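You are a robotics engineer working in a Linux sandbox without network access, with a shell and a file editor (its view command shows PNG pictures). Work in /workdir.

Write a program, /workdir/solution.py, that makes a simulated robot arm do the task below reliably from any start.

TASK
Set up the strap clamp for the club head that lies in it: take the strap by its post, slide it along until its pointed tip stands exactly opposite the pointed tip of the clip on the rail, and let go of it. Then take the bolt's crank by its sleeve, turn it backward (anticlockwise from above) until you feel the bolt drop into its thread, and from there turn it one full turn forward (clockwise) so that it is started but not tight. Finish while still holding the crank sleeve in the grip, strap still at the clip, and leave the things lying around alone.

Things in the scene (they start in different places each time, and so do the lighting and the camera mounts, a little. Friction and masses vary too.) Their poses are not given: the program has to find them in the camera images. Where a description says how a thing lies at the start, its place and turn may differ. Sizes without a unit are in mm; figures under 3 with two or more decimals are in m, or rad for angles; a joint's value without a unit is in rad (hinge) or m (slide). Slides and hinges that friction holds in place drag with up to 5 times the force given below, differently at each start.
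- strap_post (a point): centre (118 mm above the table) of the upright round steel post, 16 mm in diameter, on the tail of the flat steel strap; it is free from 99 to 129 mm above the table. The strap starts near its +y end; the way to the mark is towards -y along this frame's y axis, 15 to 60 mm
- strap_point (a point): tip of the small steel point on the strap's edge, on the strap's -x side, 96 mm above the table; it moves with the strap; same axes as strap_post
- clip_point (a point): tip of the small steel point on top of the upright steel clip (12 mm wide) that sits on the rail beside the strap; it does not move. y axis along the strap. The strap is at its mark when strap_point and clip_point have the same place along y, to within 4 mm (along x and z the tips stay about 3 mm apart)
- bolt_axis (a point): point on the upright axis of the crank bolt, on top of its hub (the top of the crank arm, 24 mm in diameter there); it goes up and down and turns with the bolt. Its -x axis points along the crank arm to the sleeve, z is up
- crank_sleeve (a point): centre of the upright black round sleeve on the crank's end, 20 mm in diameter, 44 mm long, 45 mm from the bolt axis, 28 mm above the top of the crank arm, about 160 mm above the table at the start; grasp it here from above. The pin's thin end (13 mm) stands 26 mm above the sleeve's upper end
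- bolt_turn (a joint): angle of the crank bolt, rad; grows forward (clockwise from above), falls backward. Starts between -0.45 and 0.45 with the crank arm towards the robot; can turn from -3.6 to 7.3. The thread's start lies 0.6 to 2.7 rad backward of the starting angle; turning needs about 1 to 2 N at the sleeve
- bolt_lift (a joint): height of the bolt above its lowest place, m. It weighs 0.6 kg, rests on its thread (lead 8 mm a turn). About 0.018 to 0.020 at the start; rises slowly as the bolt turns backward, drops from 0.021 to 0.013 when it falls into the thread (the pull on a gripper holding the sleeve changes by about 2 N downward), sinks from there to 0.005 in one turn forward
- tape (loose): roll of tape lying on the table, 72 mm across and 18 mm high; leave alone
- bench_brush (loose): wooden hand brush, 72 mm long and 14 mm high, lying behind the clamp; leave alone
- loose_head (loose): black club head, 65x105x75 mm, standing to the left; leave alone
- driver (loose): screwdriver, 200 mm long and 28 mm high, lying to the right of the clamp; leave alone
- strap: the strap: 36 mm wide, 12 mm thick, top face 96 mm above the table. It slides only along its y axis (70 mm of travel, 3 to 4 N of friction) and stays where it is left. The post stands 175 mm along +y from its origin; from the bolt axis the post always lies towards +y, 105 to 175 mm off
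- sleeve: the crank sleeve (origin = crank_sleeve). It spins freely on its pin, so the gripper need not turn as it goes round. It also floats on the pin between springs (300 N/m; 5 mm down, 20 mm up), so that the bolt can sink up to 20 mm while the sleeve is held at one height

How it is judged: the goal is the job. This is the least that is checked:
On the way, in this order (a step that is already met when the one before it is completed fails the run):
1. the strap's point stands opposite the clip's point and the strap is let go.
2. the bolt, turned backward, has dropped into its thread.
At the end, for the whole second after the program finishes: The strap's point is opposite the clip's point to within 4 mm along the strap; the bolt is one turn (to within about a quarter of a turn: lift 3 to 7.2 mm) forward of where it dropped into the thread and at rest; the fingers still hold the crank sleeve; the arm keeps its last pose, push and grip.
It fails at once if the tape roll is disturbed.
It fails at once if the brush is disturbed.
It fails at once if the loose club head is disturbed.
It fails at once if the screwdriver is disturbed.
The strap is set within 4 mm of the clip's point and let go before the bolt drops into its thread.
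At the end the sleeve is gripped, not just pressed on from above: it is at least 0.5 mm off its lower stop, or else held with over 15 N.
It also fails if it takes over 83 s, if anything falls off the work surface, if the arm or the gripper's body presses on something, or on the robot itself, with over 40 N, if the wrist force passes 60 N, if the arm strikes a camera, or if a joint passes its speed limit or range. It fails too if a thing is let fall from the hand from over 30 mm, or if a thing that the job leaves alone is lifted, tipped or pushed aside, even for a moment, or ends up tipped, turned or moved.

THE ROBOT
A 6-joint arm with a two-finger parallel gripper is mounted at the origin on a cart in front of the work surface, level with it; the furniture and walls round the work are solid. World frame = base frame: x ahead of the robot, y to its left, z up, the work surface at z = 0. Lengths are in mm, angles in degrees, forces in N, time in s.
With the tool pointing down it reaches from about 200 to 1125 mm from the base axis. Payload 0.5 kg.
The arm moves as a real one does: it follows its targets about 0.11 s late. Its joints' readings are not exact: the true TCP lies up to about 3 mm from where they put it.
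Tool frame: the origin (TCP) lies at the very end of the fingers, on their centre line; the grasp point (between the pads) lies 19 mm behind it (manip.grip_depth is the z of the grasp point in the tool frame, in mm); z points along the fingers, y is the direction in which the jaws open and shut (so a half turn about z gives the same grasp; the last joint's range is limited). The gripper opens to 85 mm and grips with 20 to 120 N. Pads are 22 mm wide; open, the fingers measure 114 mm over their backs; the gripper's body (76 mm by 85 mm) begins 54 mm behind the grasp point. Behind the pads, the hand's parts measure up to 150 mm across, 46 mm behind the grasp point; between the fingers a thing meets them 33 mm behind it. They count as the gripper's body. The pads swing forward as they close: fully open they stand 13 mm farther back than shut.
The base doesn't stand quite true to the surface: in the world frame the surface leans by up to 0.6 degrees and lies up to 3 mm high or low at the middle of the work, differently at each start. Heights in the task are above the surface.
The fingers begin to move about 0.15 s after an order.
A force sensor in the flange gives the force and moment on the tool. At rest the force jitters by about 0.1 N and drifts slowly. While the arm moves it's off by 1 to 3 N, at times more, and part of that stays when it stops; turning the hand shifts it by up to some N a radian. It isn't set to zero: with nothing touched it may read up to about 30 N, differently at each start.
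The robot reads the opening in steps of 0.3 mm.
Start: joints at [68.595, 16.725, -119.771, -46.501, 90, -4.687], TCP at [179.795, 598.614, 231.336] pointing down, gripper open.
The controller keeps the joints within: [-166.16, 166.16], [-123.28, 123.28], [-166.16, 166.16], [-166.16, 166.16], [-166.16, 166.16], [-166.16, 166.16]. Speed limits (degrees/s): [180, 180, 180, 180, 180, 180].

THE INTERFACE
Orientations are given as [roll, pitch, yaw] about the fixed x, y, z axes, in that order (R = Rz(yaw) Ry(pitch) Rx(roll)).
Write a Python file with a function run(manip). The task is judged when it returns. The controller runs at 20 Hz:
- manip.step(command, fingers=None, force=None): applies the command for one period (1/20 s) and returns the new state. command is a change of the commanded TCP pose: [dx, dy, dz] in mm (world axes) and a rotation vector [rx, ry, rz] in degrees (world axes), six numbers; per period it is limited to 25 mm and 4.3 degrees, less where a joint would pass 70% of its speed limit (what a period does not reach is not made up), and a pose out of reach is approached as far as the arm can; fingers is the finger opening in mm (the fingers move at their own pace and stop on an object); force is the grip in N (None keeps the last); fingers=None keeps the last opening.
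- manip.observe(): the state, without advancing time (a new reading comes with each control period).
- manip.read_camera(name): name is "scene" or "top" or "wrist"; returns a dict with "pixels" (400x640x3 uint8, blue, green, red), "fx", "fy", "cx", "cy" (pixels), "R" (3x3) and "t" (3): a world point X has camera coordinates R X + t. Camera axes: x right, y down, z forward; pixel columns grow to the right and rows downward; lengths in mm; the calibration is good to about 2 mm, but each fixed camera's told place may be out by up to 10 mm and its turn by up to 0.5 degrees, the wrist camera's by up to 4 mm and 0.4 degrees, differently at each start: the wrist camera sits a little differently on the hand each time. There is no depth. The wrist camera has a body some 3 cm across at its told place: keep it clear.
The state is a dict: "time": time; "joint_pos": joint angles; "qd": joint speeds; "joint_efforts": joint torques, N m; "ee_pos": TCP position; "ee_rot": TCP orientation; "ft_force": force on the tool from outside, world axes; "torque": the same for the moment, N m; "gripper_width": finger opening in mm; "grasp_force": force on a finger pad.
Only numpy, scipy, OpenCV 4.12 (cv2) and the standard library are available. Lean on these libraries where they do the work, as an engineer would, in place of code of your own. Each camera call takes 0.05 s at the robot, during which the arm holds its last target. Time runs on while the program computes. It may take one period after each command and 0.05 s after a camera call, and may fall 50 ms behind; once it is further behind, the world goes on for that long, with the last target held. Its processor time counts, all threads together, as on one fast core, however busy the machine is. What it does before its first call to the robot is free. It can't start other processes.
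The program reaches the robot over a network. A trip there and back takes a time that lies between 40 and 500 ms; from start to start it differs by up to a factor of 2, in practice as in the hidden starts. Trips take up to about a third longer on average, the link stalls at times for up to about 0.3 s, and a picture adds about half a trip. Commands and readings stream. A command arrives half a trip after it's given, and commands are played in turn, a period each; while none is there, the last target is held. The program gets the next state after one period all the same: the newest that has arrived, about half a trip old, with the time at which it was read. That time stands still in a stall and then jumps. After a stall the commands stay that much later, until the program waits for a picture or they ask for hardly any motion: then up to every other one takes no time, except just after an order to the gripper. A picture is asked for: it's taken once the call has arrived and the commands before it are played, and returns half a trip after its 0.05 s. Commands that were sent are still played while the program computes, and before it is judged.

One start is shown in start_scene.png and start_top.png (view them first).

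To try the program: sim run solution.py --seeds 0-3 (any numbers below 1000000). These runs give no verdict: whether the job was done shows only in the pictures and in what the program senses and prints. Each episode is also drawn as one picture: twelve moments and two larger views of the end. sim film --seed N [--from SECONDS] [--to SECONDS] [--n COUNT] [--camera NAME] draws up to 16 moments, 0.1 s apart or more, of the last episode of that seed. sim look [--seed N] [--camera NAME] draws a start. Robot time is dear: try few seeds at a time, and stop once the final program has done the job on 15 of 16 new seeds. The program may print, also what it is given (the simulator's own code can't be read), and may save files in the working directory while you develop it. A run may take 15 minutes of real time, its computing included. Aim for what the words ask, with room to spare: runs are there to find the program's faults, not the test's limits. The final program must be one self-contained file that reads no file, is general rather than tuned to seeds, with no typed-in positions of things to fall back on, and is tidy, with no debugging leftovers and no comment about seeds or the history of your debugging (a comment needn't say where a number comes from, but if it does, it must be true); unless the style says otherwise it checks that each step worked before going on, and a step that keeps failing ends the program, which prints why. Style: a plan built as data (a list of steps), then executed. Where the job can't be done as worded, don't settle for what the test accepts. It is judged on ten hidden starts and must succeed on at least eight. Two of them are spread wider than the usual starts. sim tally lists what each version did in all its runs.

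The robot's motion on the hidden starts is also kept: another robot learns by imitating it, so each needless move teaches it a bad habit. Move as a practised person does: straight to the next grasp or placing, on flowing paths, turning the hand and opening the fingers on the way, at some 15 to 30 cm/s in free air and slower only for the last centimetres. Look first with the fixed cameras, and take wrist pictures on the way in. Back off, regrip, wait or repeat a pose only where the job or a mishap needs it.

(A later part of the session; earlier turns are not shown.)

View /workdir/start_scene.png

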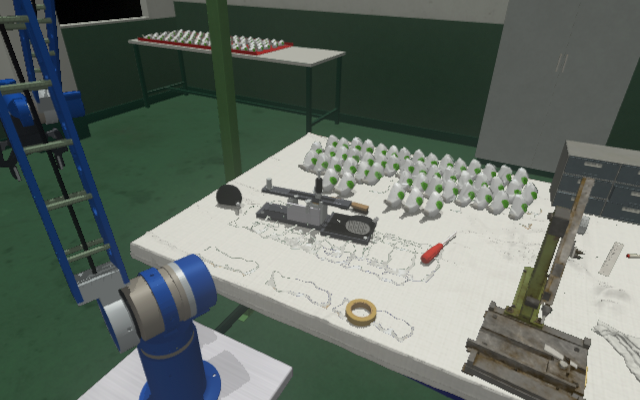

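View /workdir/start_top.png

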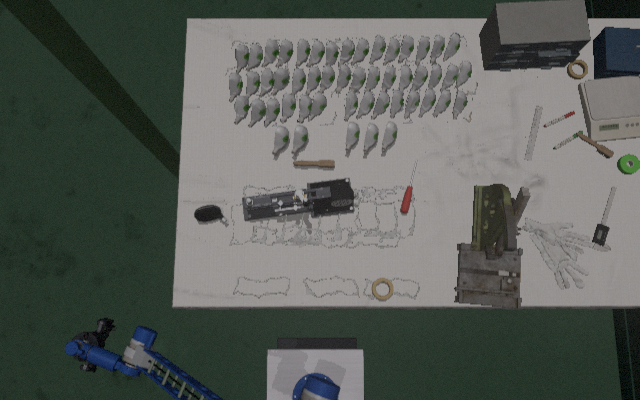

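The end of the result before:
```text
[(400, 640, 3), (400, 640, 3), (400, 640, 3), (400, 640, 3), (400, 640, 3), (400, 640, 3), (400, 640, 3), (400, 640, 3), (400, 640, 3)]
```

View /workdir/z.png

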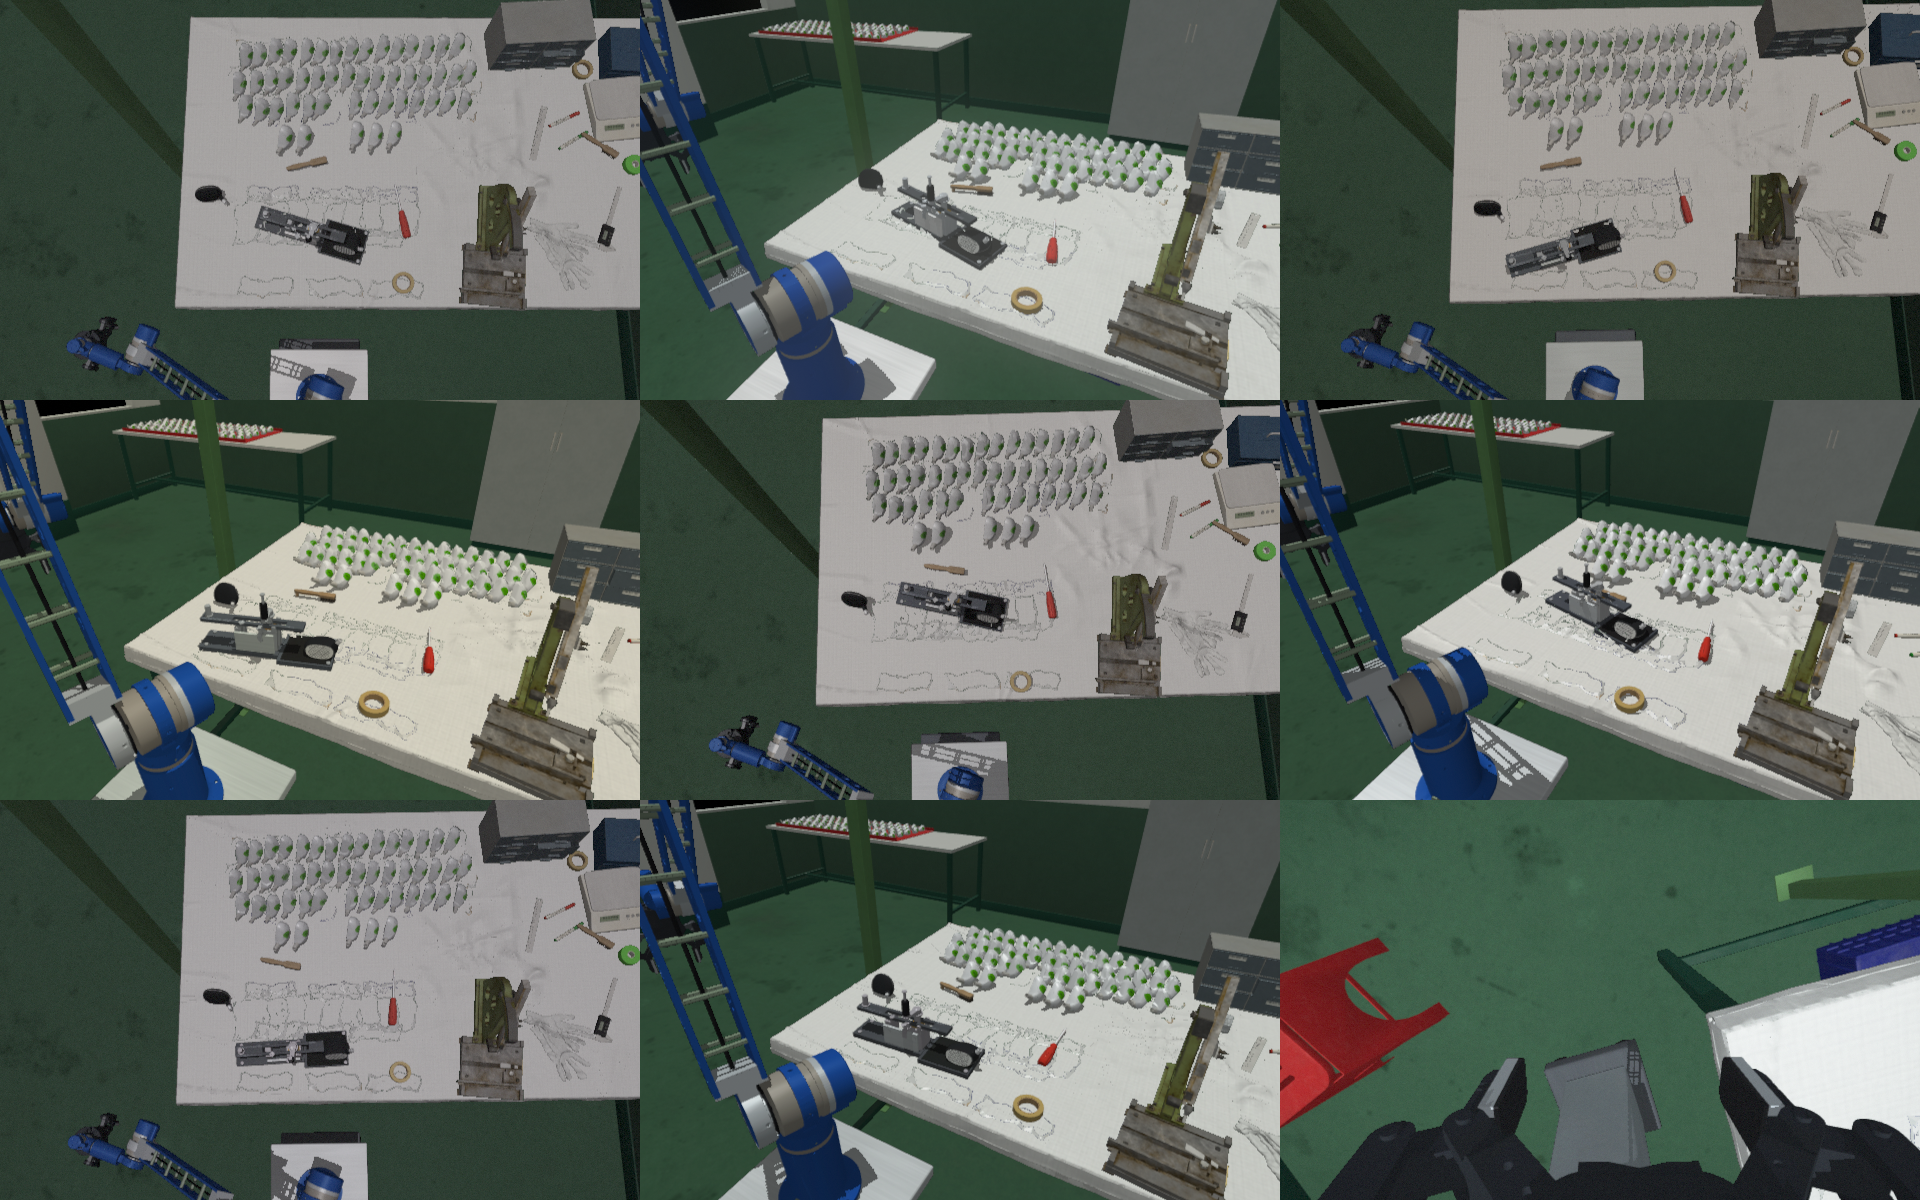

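```bash
cd /workdir; mkdir -p d; cat > p0.py <<'E'
import numpy as np,pickle,time
np.set_printoptions(precision=3,suppress=True)
def run(m):
    s=m.observe();print(s, m.grip_depth,[a for a in dir(m) if a[0]!='_'])
    D={}
    for n in('top','scene','wrist'):
        c=m.read_camera(n);D[n]=c
        print(n,{k:v for k,v in c.items() if k!='pixels'},-np.array(c['R']).T@c['t'],m.observe()['time'])
    pickle.dump((s,D),open('d/first.pkl','wb'))
E
sim run p0.py --seeds 0; for s in $(seq 4 27); do sim look --seed $s --camera top; done | tail -1
```

```text
seed 0: ran (1.75 s)
  peaks (forces smoothed over 0.04 s; joint_speed as a share of its limit): {'wrist_N': 0.16, 'joint_speed': 0.0}
  printed:
    {'time': 0.0, 'joint_pos': array([  68.594,   16.77 , -119.841,  -46.47 ,   90.   ,   -4.688]), 'qd': array([ 0.048,  0.001, -0.178, -0.124, -0.097, -0.011]), 'joint_efforts': array([ -0.021, -17.603,  13.229,  -1.761,  -0.005,   0.002]), 'ee_pos': array([179.511, 597.877, 230.204]), 'ee_rot': array([-179.988,    0.14 ,   73.282]), 'ft_force': array([  7.253,  13.814, -23.13 ]), 'torque': array([ 0.35 , -0.433, -0.148]), 'grasp_force': 0.0, 'gripper_width': 85.26} -18.700000000000003 ['Unreachable', 'grip_depth', 'observe', 'read_camera', 'step']
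    top {'fx': 547.293510667528, 'fy': 547.293510667528, 'cx': 320.4352920784399, 'cy': 212.10787566819204, 'R': array([[-0.006, -1.   , -0.005],
           [-0.98 ,  0.007, -0.198],
           [ 0.198,  0.004, -0.98 ]]), 't': array([  -2.745,  603.125, 1774.07 ])} [ 239.481  -13.16  1858.378] 0.1167
    scene {'fx': 404.3732285833656, 'fy': 404.3732285833656, 'cx': 324.6607969944881, 'cy': 199.07966789217687, 'R': array([[ 0.418, -0.908, -0.036],
           [-0.491, -0.192, -0.85 ],
           [ 0.764,  0.373, -0.526]]), 't': array([-267.231,  370.623,  777.795])} [-300.939 -461.815  714.073] 0.2667
    wrist {'fx': 328.35081187938914, 'fy': 328.35081187938914, 'cx': 323.3234806525681, 'cy': 195.14855814106542, 'R': array([[ 0.958, -0.287,  0.001],
           [-0.275, -0.917,  0.289],
           [-0.082, -0.277, -0.957]]), 't': array([  6.715, 560.129, 558.24 ])} [193.65  670.    372.855] 0.4167
1 run
picture: /workdir/pics/look_33.png
```

```bash
cd /workdir; cat > t0.py <<'E'
import numpy as np,pickle,cv2
s,D=pickle.load(open('d/first.pkl','rb'))
c=D['top']
def rect(c,z,x0,x1,y0,y1,r):
    X,Y=np.meshgrid(np.arange(x1,x0,-r),np.arange(y1,y0,-r),indexing='ij')
    P=np.stack([X,Y,np.full(X.shape,z)],-1)@c['R'].T+c['t']
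    return cv2.remap(c['pixels'],np.float32(c['fx']*P[...,0]/P[...,2]+c['cx']),np.float32(c['fy']*P[...,1]/P[...,2]+c['cy']),cv2.INTER_CUBIC)
cv2.imwrite('z.png',rect(c,96,200,900,-500,500,1))
I=[cv2.resize(cv2.imread(f'pics/look_{i}.png')[140:320,170:470],None,fx=1.5,fy=1.5) for i in range(10,34)]
cv2.imwrite('z2.png',np.vstack([np.hstack(I[i:i+4]) for i in range(0,24,4)]))
E
python3 t0.py
```

View /workdir/z.png

View /workdir/z2.png

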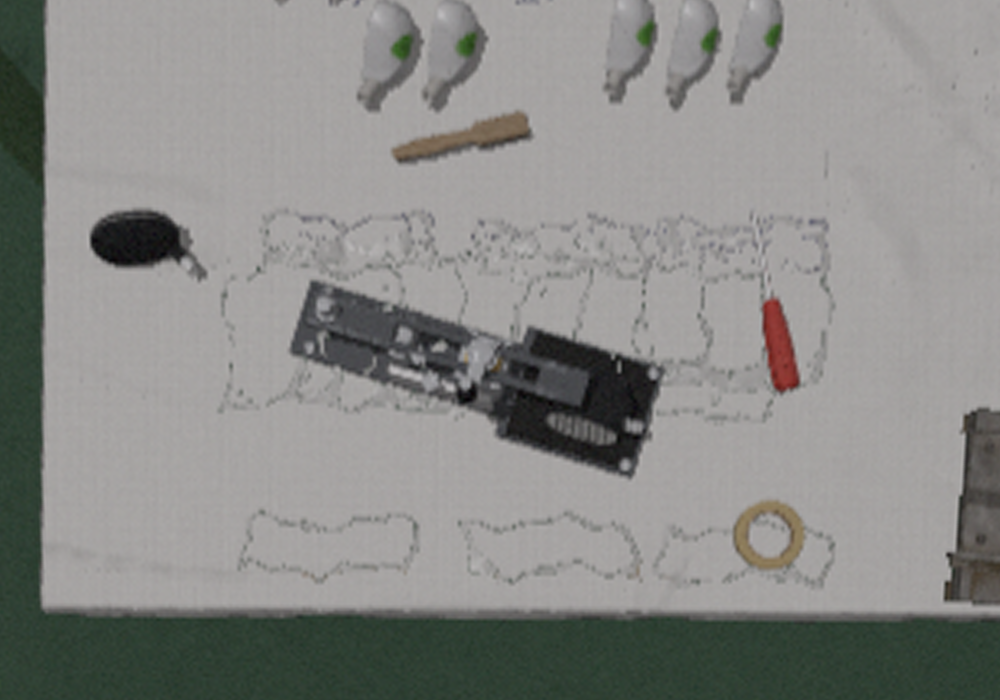

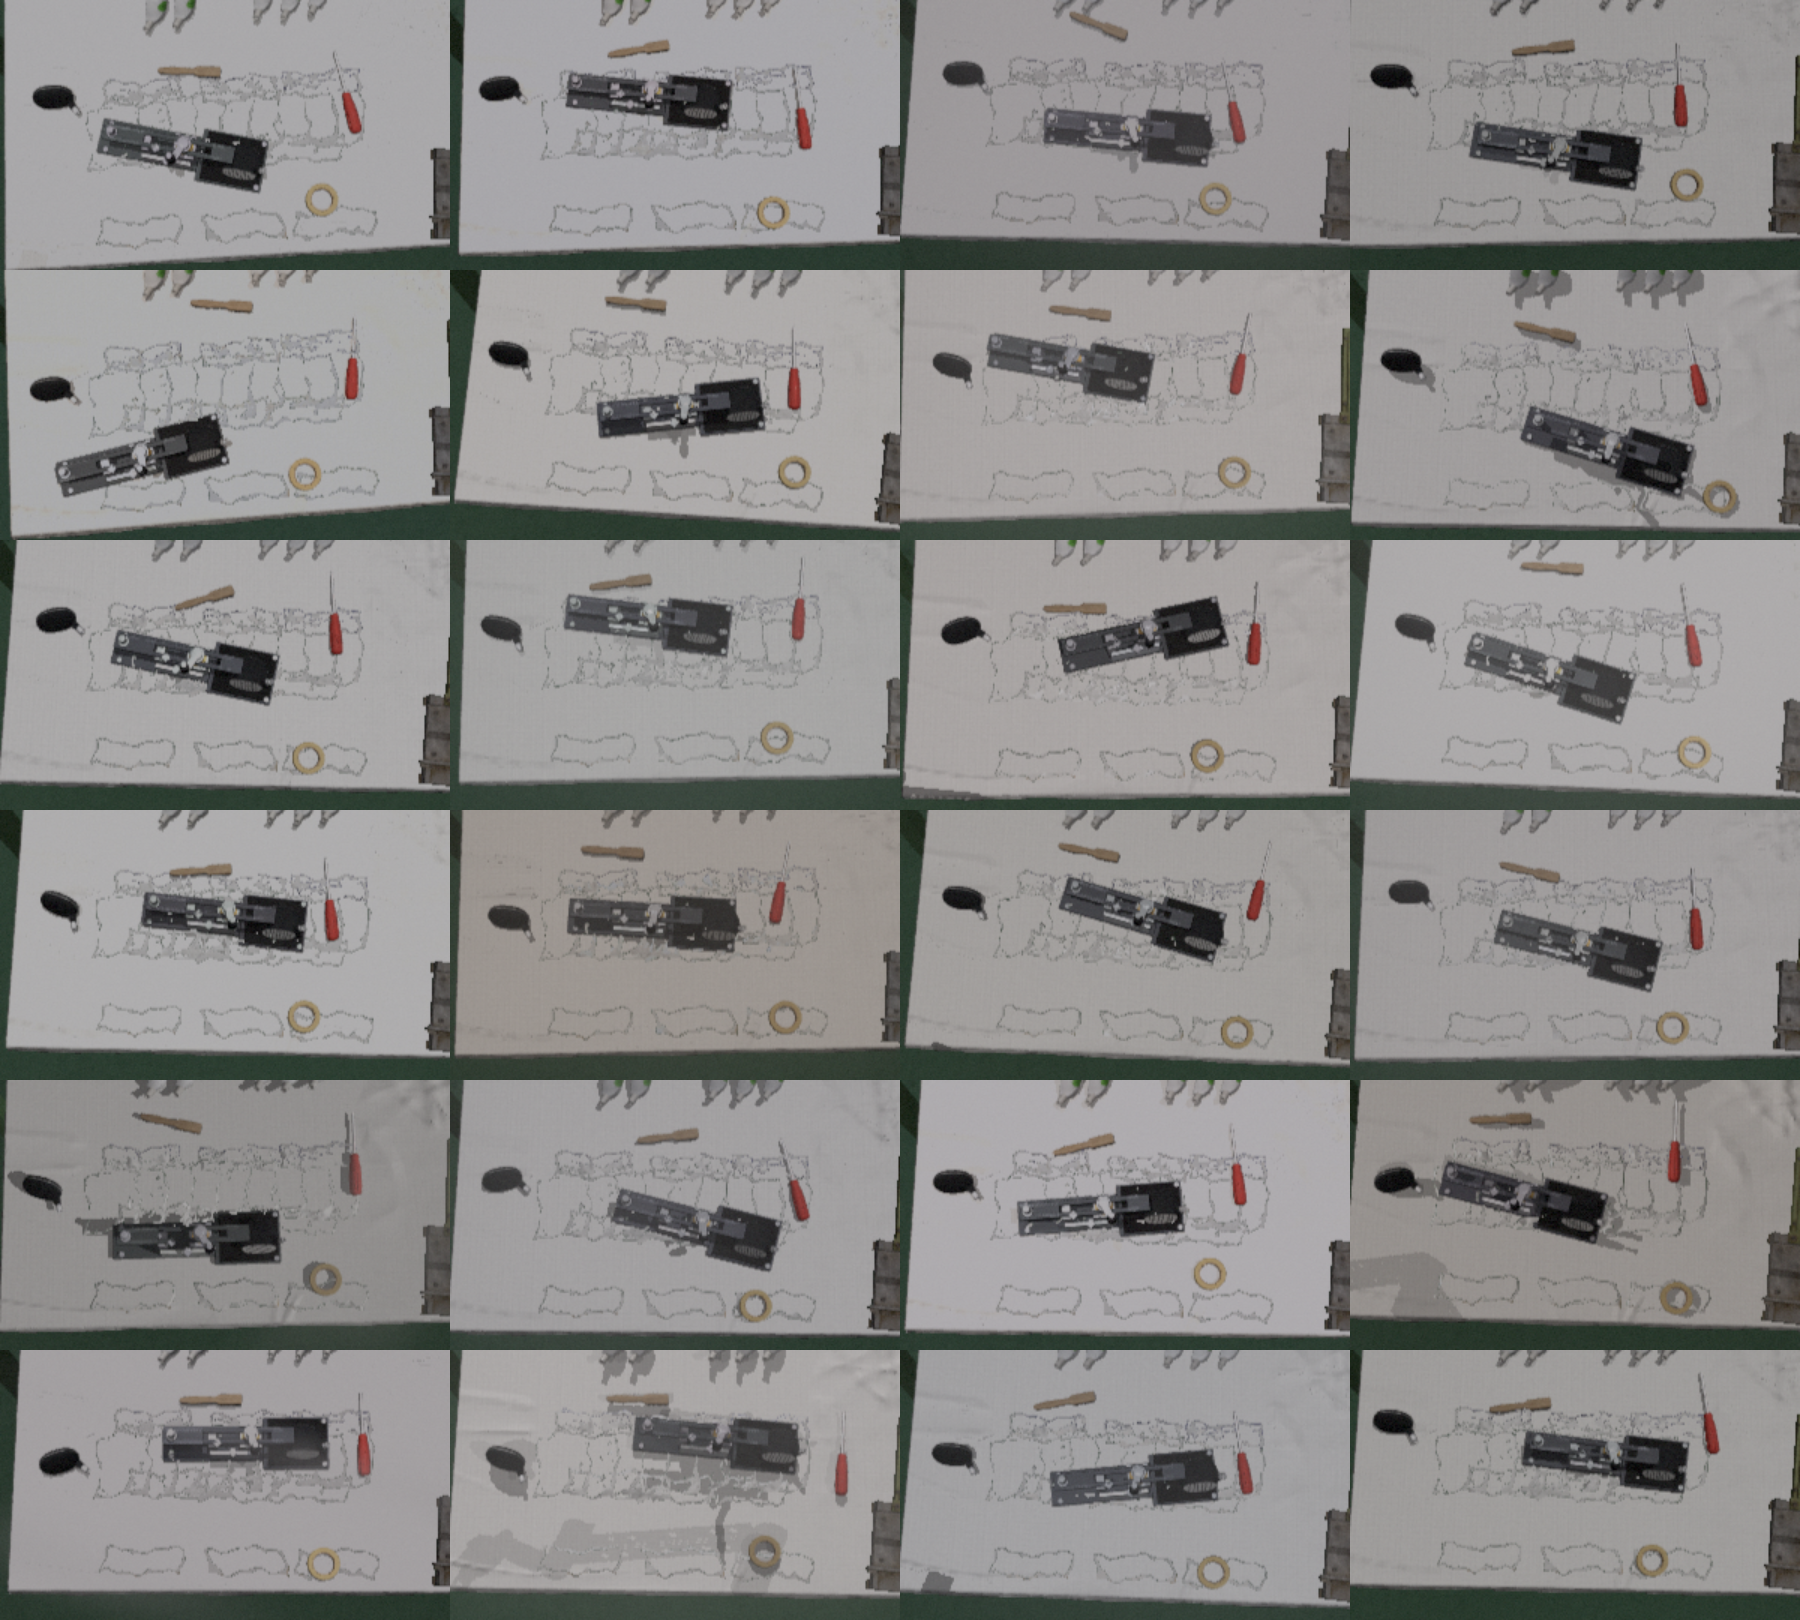

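```bash
cd /workdir; cat > p1.py <<'E'
import numpy as np,pickle
from scipy.spatial.transform import Rotation as Ro
np.set_printoptions(precision=2,suppress=True)
def run(m):
    s=m.observe();p=np.array([179.795, 598.614, 231.336,73.282]);L=[];V=[]
    a=np.radians(-16.5);B=np.array([540,18.])
    def W(x,y,z,w=0):return np.array([B[0]+x*np.cos(a)-y*np.sin(a),B[1]+x*np.sin(a)+y*np.cos(a),z,np.degrees(a)+w])
    for q,f in[(W(0,160,240),85),(W(0,160,170),45),(W(-20,100,200),45),(W(-45,40,245),45),(W(-45,0,230),45),(W(-110,40,250),20),(W(50,60,240),0),(W(0,60,240,90),85)]:
        n=int(max(np.linalg.norm((q-p)[:3])/10,abs(q[3]-p[3])/2.5,12));u=np.linspace(0,1,n+1);u=3*u*u-2*u**3
        for du in np.diff(u):
            d=(q-p)*du;L.append(m.step([*d[:3],0,0,d[3]],f))
        for i in range(6):L.append(m.step([0]*6))
        p=q;c=m.read_camera('wrist');s=m.observe();V.append((c,s));print(q,s['ee_pos'],s['ee_rot'],s['ft_force'],s['gripper_width'],s['time'])
    pickle.dump((V,L),open('d/survey.pkl','wb'))
E
sim run p1.py --seeds 0; python3 -c "
import cv2,numpy as np,pickle
V,L=pickle.load(open('d/survey.pkl','rb'))
I=[cv2.resize(v[0]['pixels'],None,fx=1.5,fy=1.5,interpolation=cv2.INTER_CUBIC) for v in V]
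cv2.imwrite('z.png',np.vstack([np.hstack(I[i:i+2]) for i in (0,2)]))
cv2.imwrite('z2.png',np.vstack([np.hstack(I[i:i+2]) for i in (4,6)]))"
```

View /workdir/z.png

View /workdir/z2.png

```text
seed 0: ran (13.48 s)
  peaks (forces smoothed over 0.04 s; joint_speed as a share of its limit): {'wrist_N': 1.36, 'joint_speed': 0.41}
  printed:
    [585.44 171.41 240.   -16.5 ] [585.32 171.43 239.81] [179.99   0.01 -16.5 ] [ 15.52   2.37 -23.48] 84.97 3.325
    [585.44 171.41 170.   -16.5 ] [585.95 171.57 169.91] [-180.    -0.   -16.5] [ 15.33   1.97 -23.3 ] 44.949999999999996 4.3833
    [549.23 119.56 200.   -16.5 ] [549.4  119.18 200.74] [-179.96   -0.08  -16.54] [ 15.12   2.27 -23.45] 44.949999999999996 5.4333
    [508.21  69.13 245.   -16.5 ] [508.2   69.11 245.3 ] [-179.99   -0.04  -16.5 ] [ 15.78   2.32 -23.7 ] 44.949999999999996 6.4917
    [496.85  30.78 230.   -16.5 ] [496.86  30.46 230.94] [-179.97   -0.11  -16.53] [ 15.78   2.48 -23.09] 44.949999999999996 7.55
    [445.89  87.59 250.   -16.5 ] [445.8   88.09 250.46] [-179.98   -0.06  -16.44] [ 15.24   1.56 -23.01] 20.01 8.6083
    [604.98  61.33 240.   -16.5 ] [604.28  61.74 240.35] [-179.99   -0.02  -16.48] [ 14.55   1.56 -23.  ] 0.0 9.8917
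    [557.04  75.53 240.    73.5 ] [557.7   74.73 239.39] [-179.92    0.03   73.42] [  7.75  13.63 -23.66] 84.97 12.15
seed 0 drawn, picture: /workdir/pics/film_2_0.png
1 run
```

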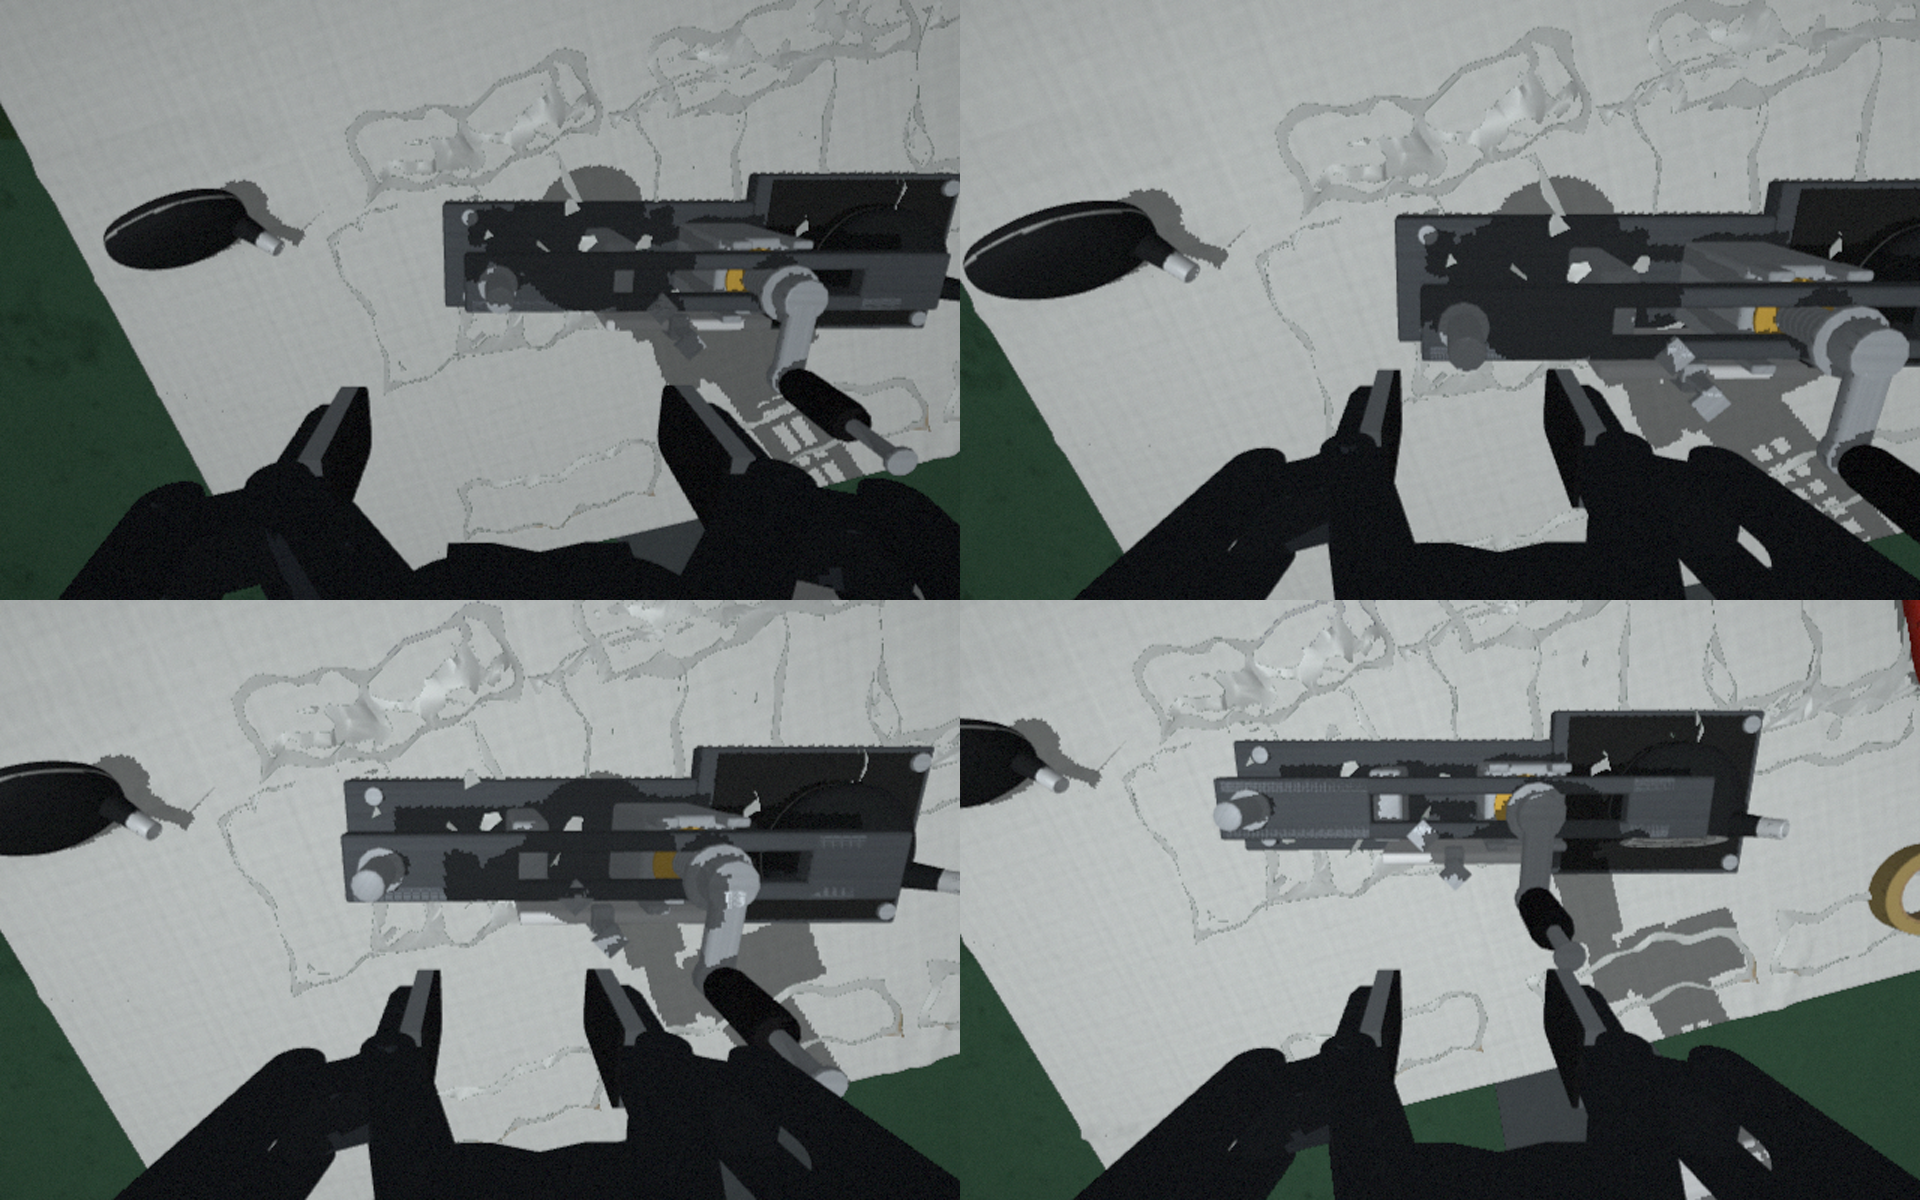

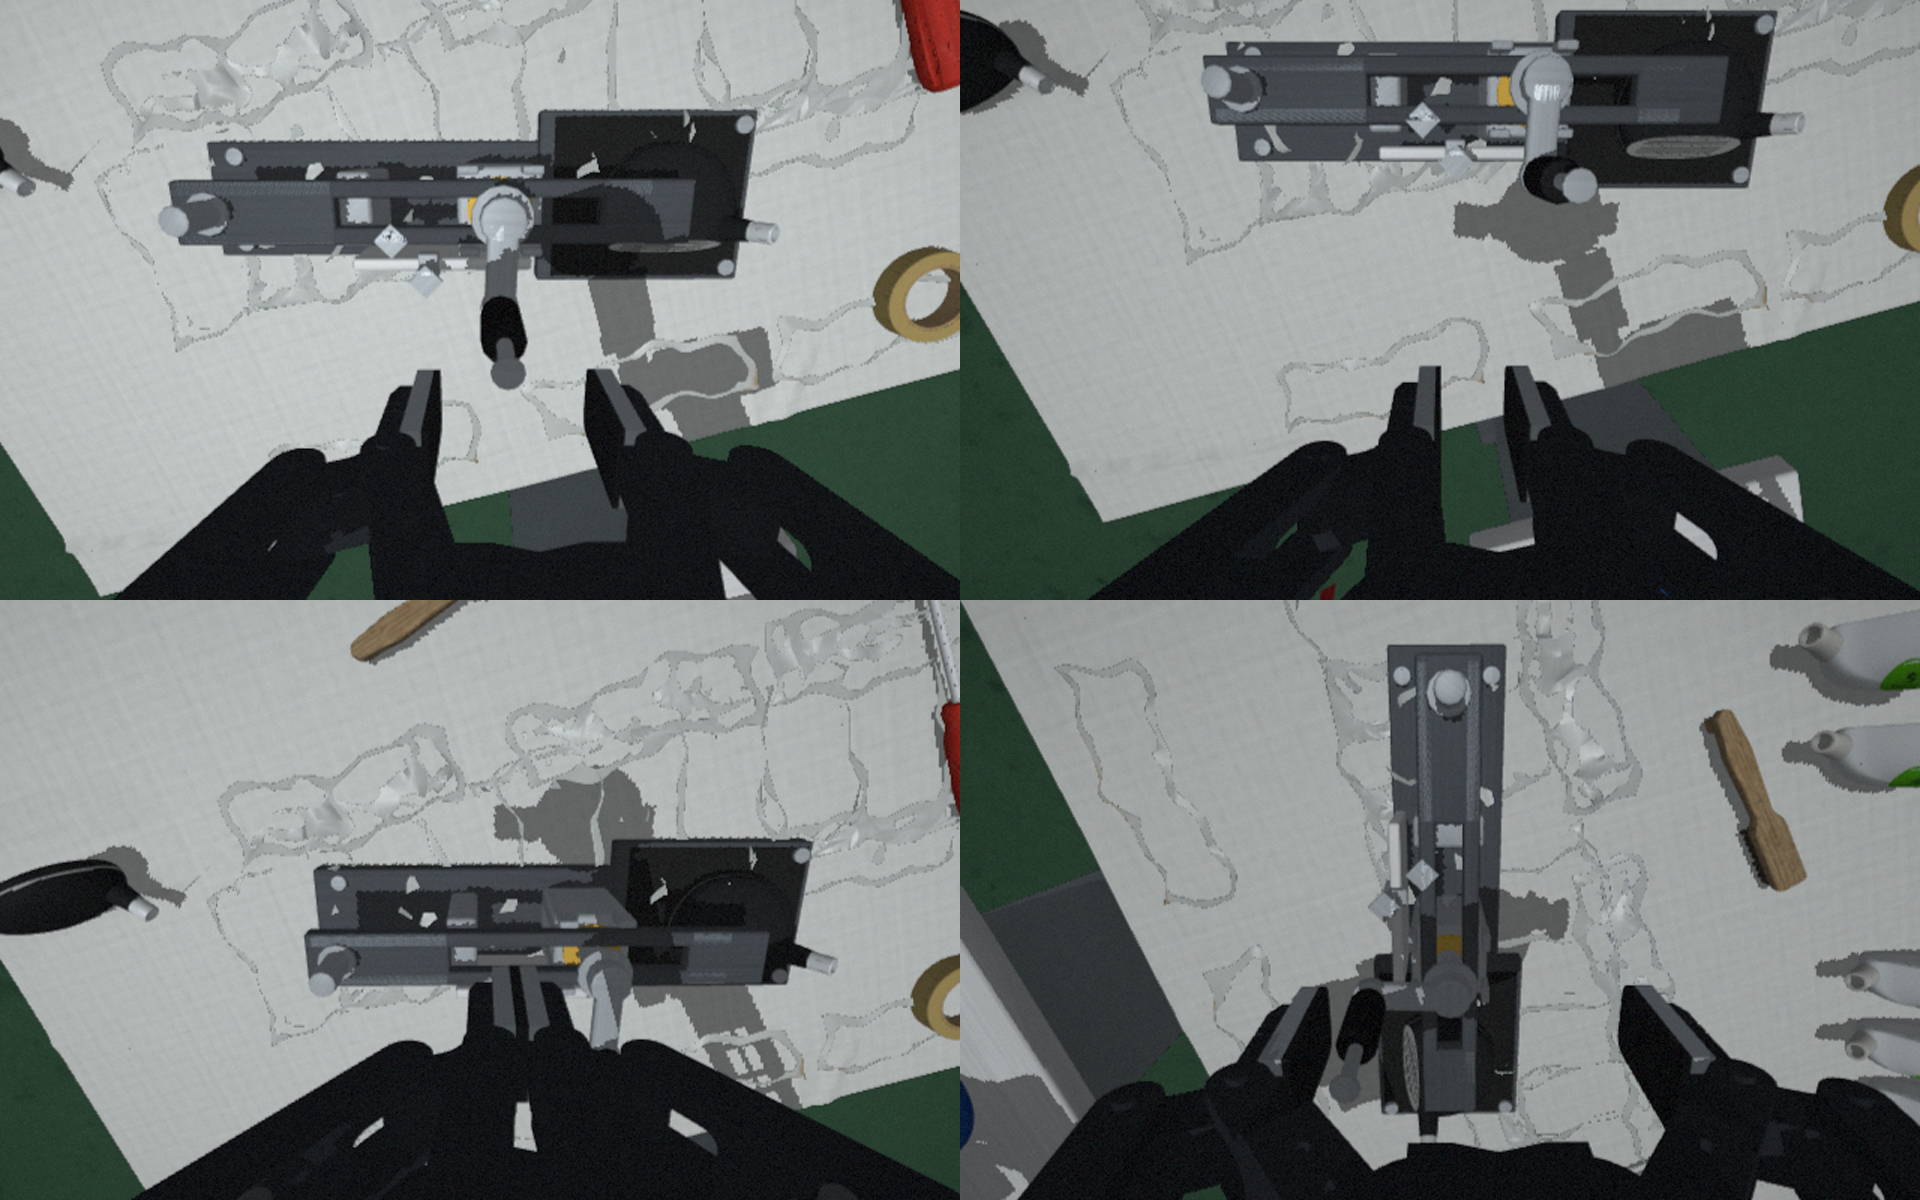

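```bash
cd /workdir; cat > t1.py <<'E'
import numpy as np,pickle,cv2
from scipy.spatial.transform import Rotation as Ro
V,L=pickle.load(open('d/survey.pkl','rb'))
for c,s in V:
    R=Ro.from_euler('xyz',s['ee_rot'],degrees=True).as_matrix()
    print((R.T@(-c['R'].T@c['t']-s['ee_pos'])).round(2),Ro.from_matrix(R.T@c['R'].T).as_euler('xyz',degrees=True).round(2))
def crop(i,x0,y0,x1,y1,k,name):
    im=V[i][0]['pixels'][y0:y1,x0:x1];im=np.uint8(255*(im/200).clip(0,1)**.65)
    im=cv2.resize(im,None,fx=k,fy=k,interpolation=cv2.INTER_CUBIC);cv2.imwrite(name,im)
crop(4,100,60,520,270,4,'a.png');crop(5,150,0,570,150,4,'b.png');crop(1,280,110,640,350,5,'c.png');crop(2,220,90,640,340,4,'e.png')
E
python3 t1.py
```

View /workdir/a.png

View /workdir/b.png

View /workdir/c.png

View /workdir/e.png

```text
[  72.26   -7.26 -142.13] [-1.670e+01  4.000e-02  8.997e+01]
[  72.52   -7.39 -142.41] [-1.668e+01  3.000e-02  8.997e+01]
[  72.3    -7.26 -142.17] [-1.670e+01  4.000e-02  8.998e+01]
[  72.3    -7.27 -142.18] [-1.670e+01  4.000e-02  8.997e+01]
[  72.12   -7.22 -142.89] [-1.663e+01  2.000e-02  8.997e+01]
[  72.3    -7.28 -142.19] [-1.670e+01  4.000e-02  8.997e+01]
[  71.89   -7.47 -142.13] [-1.671e+01  4.000e-02  8.995e+01]
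[  71.83   -6.33 -141.48] [-1.673e+01 -3.000e-02  9.005e+01]
```

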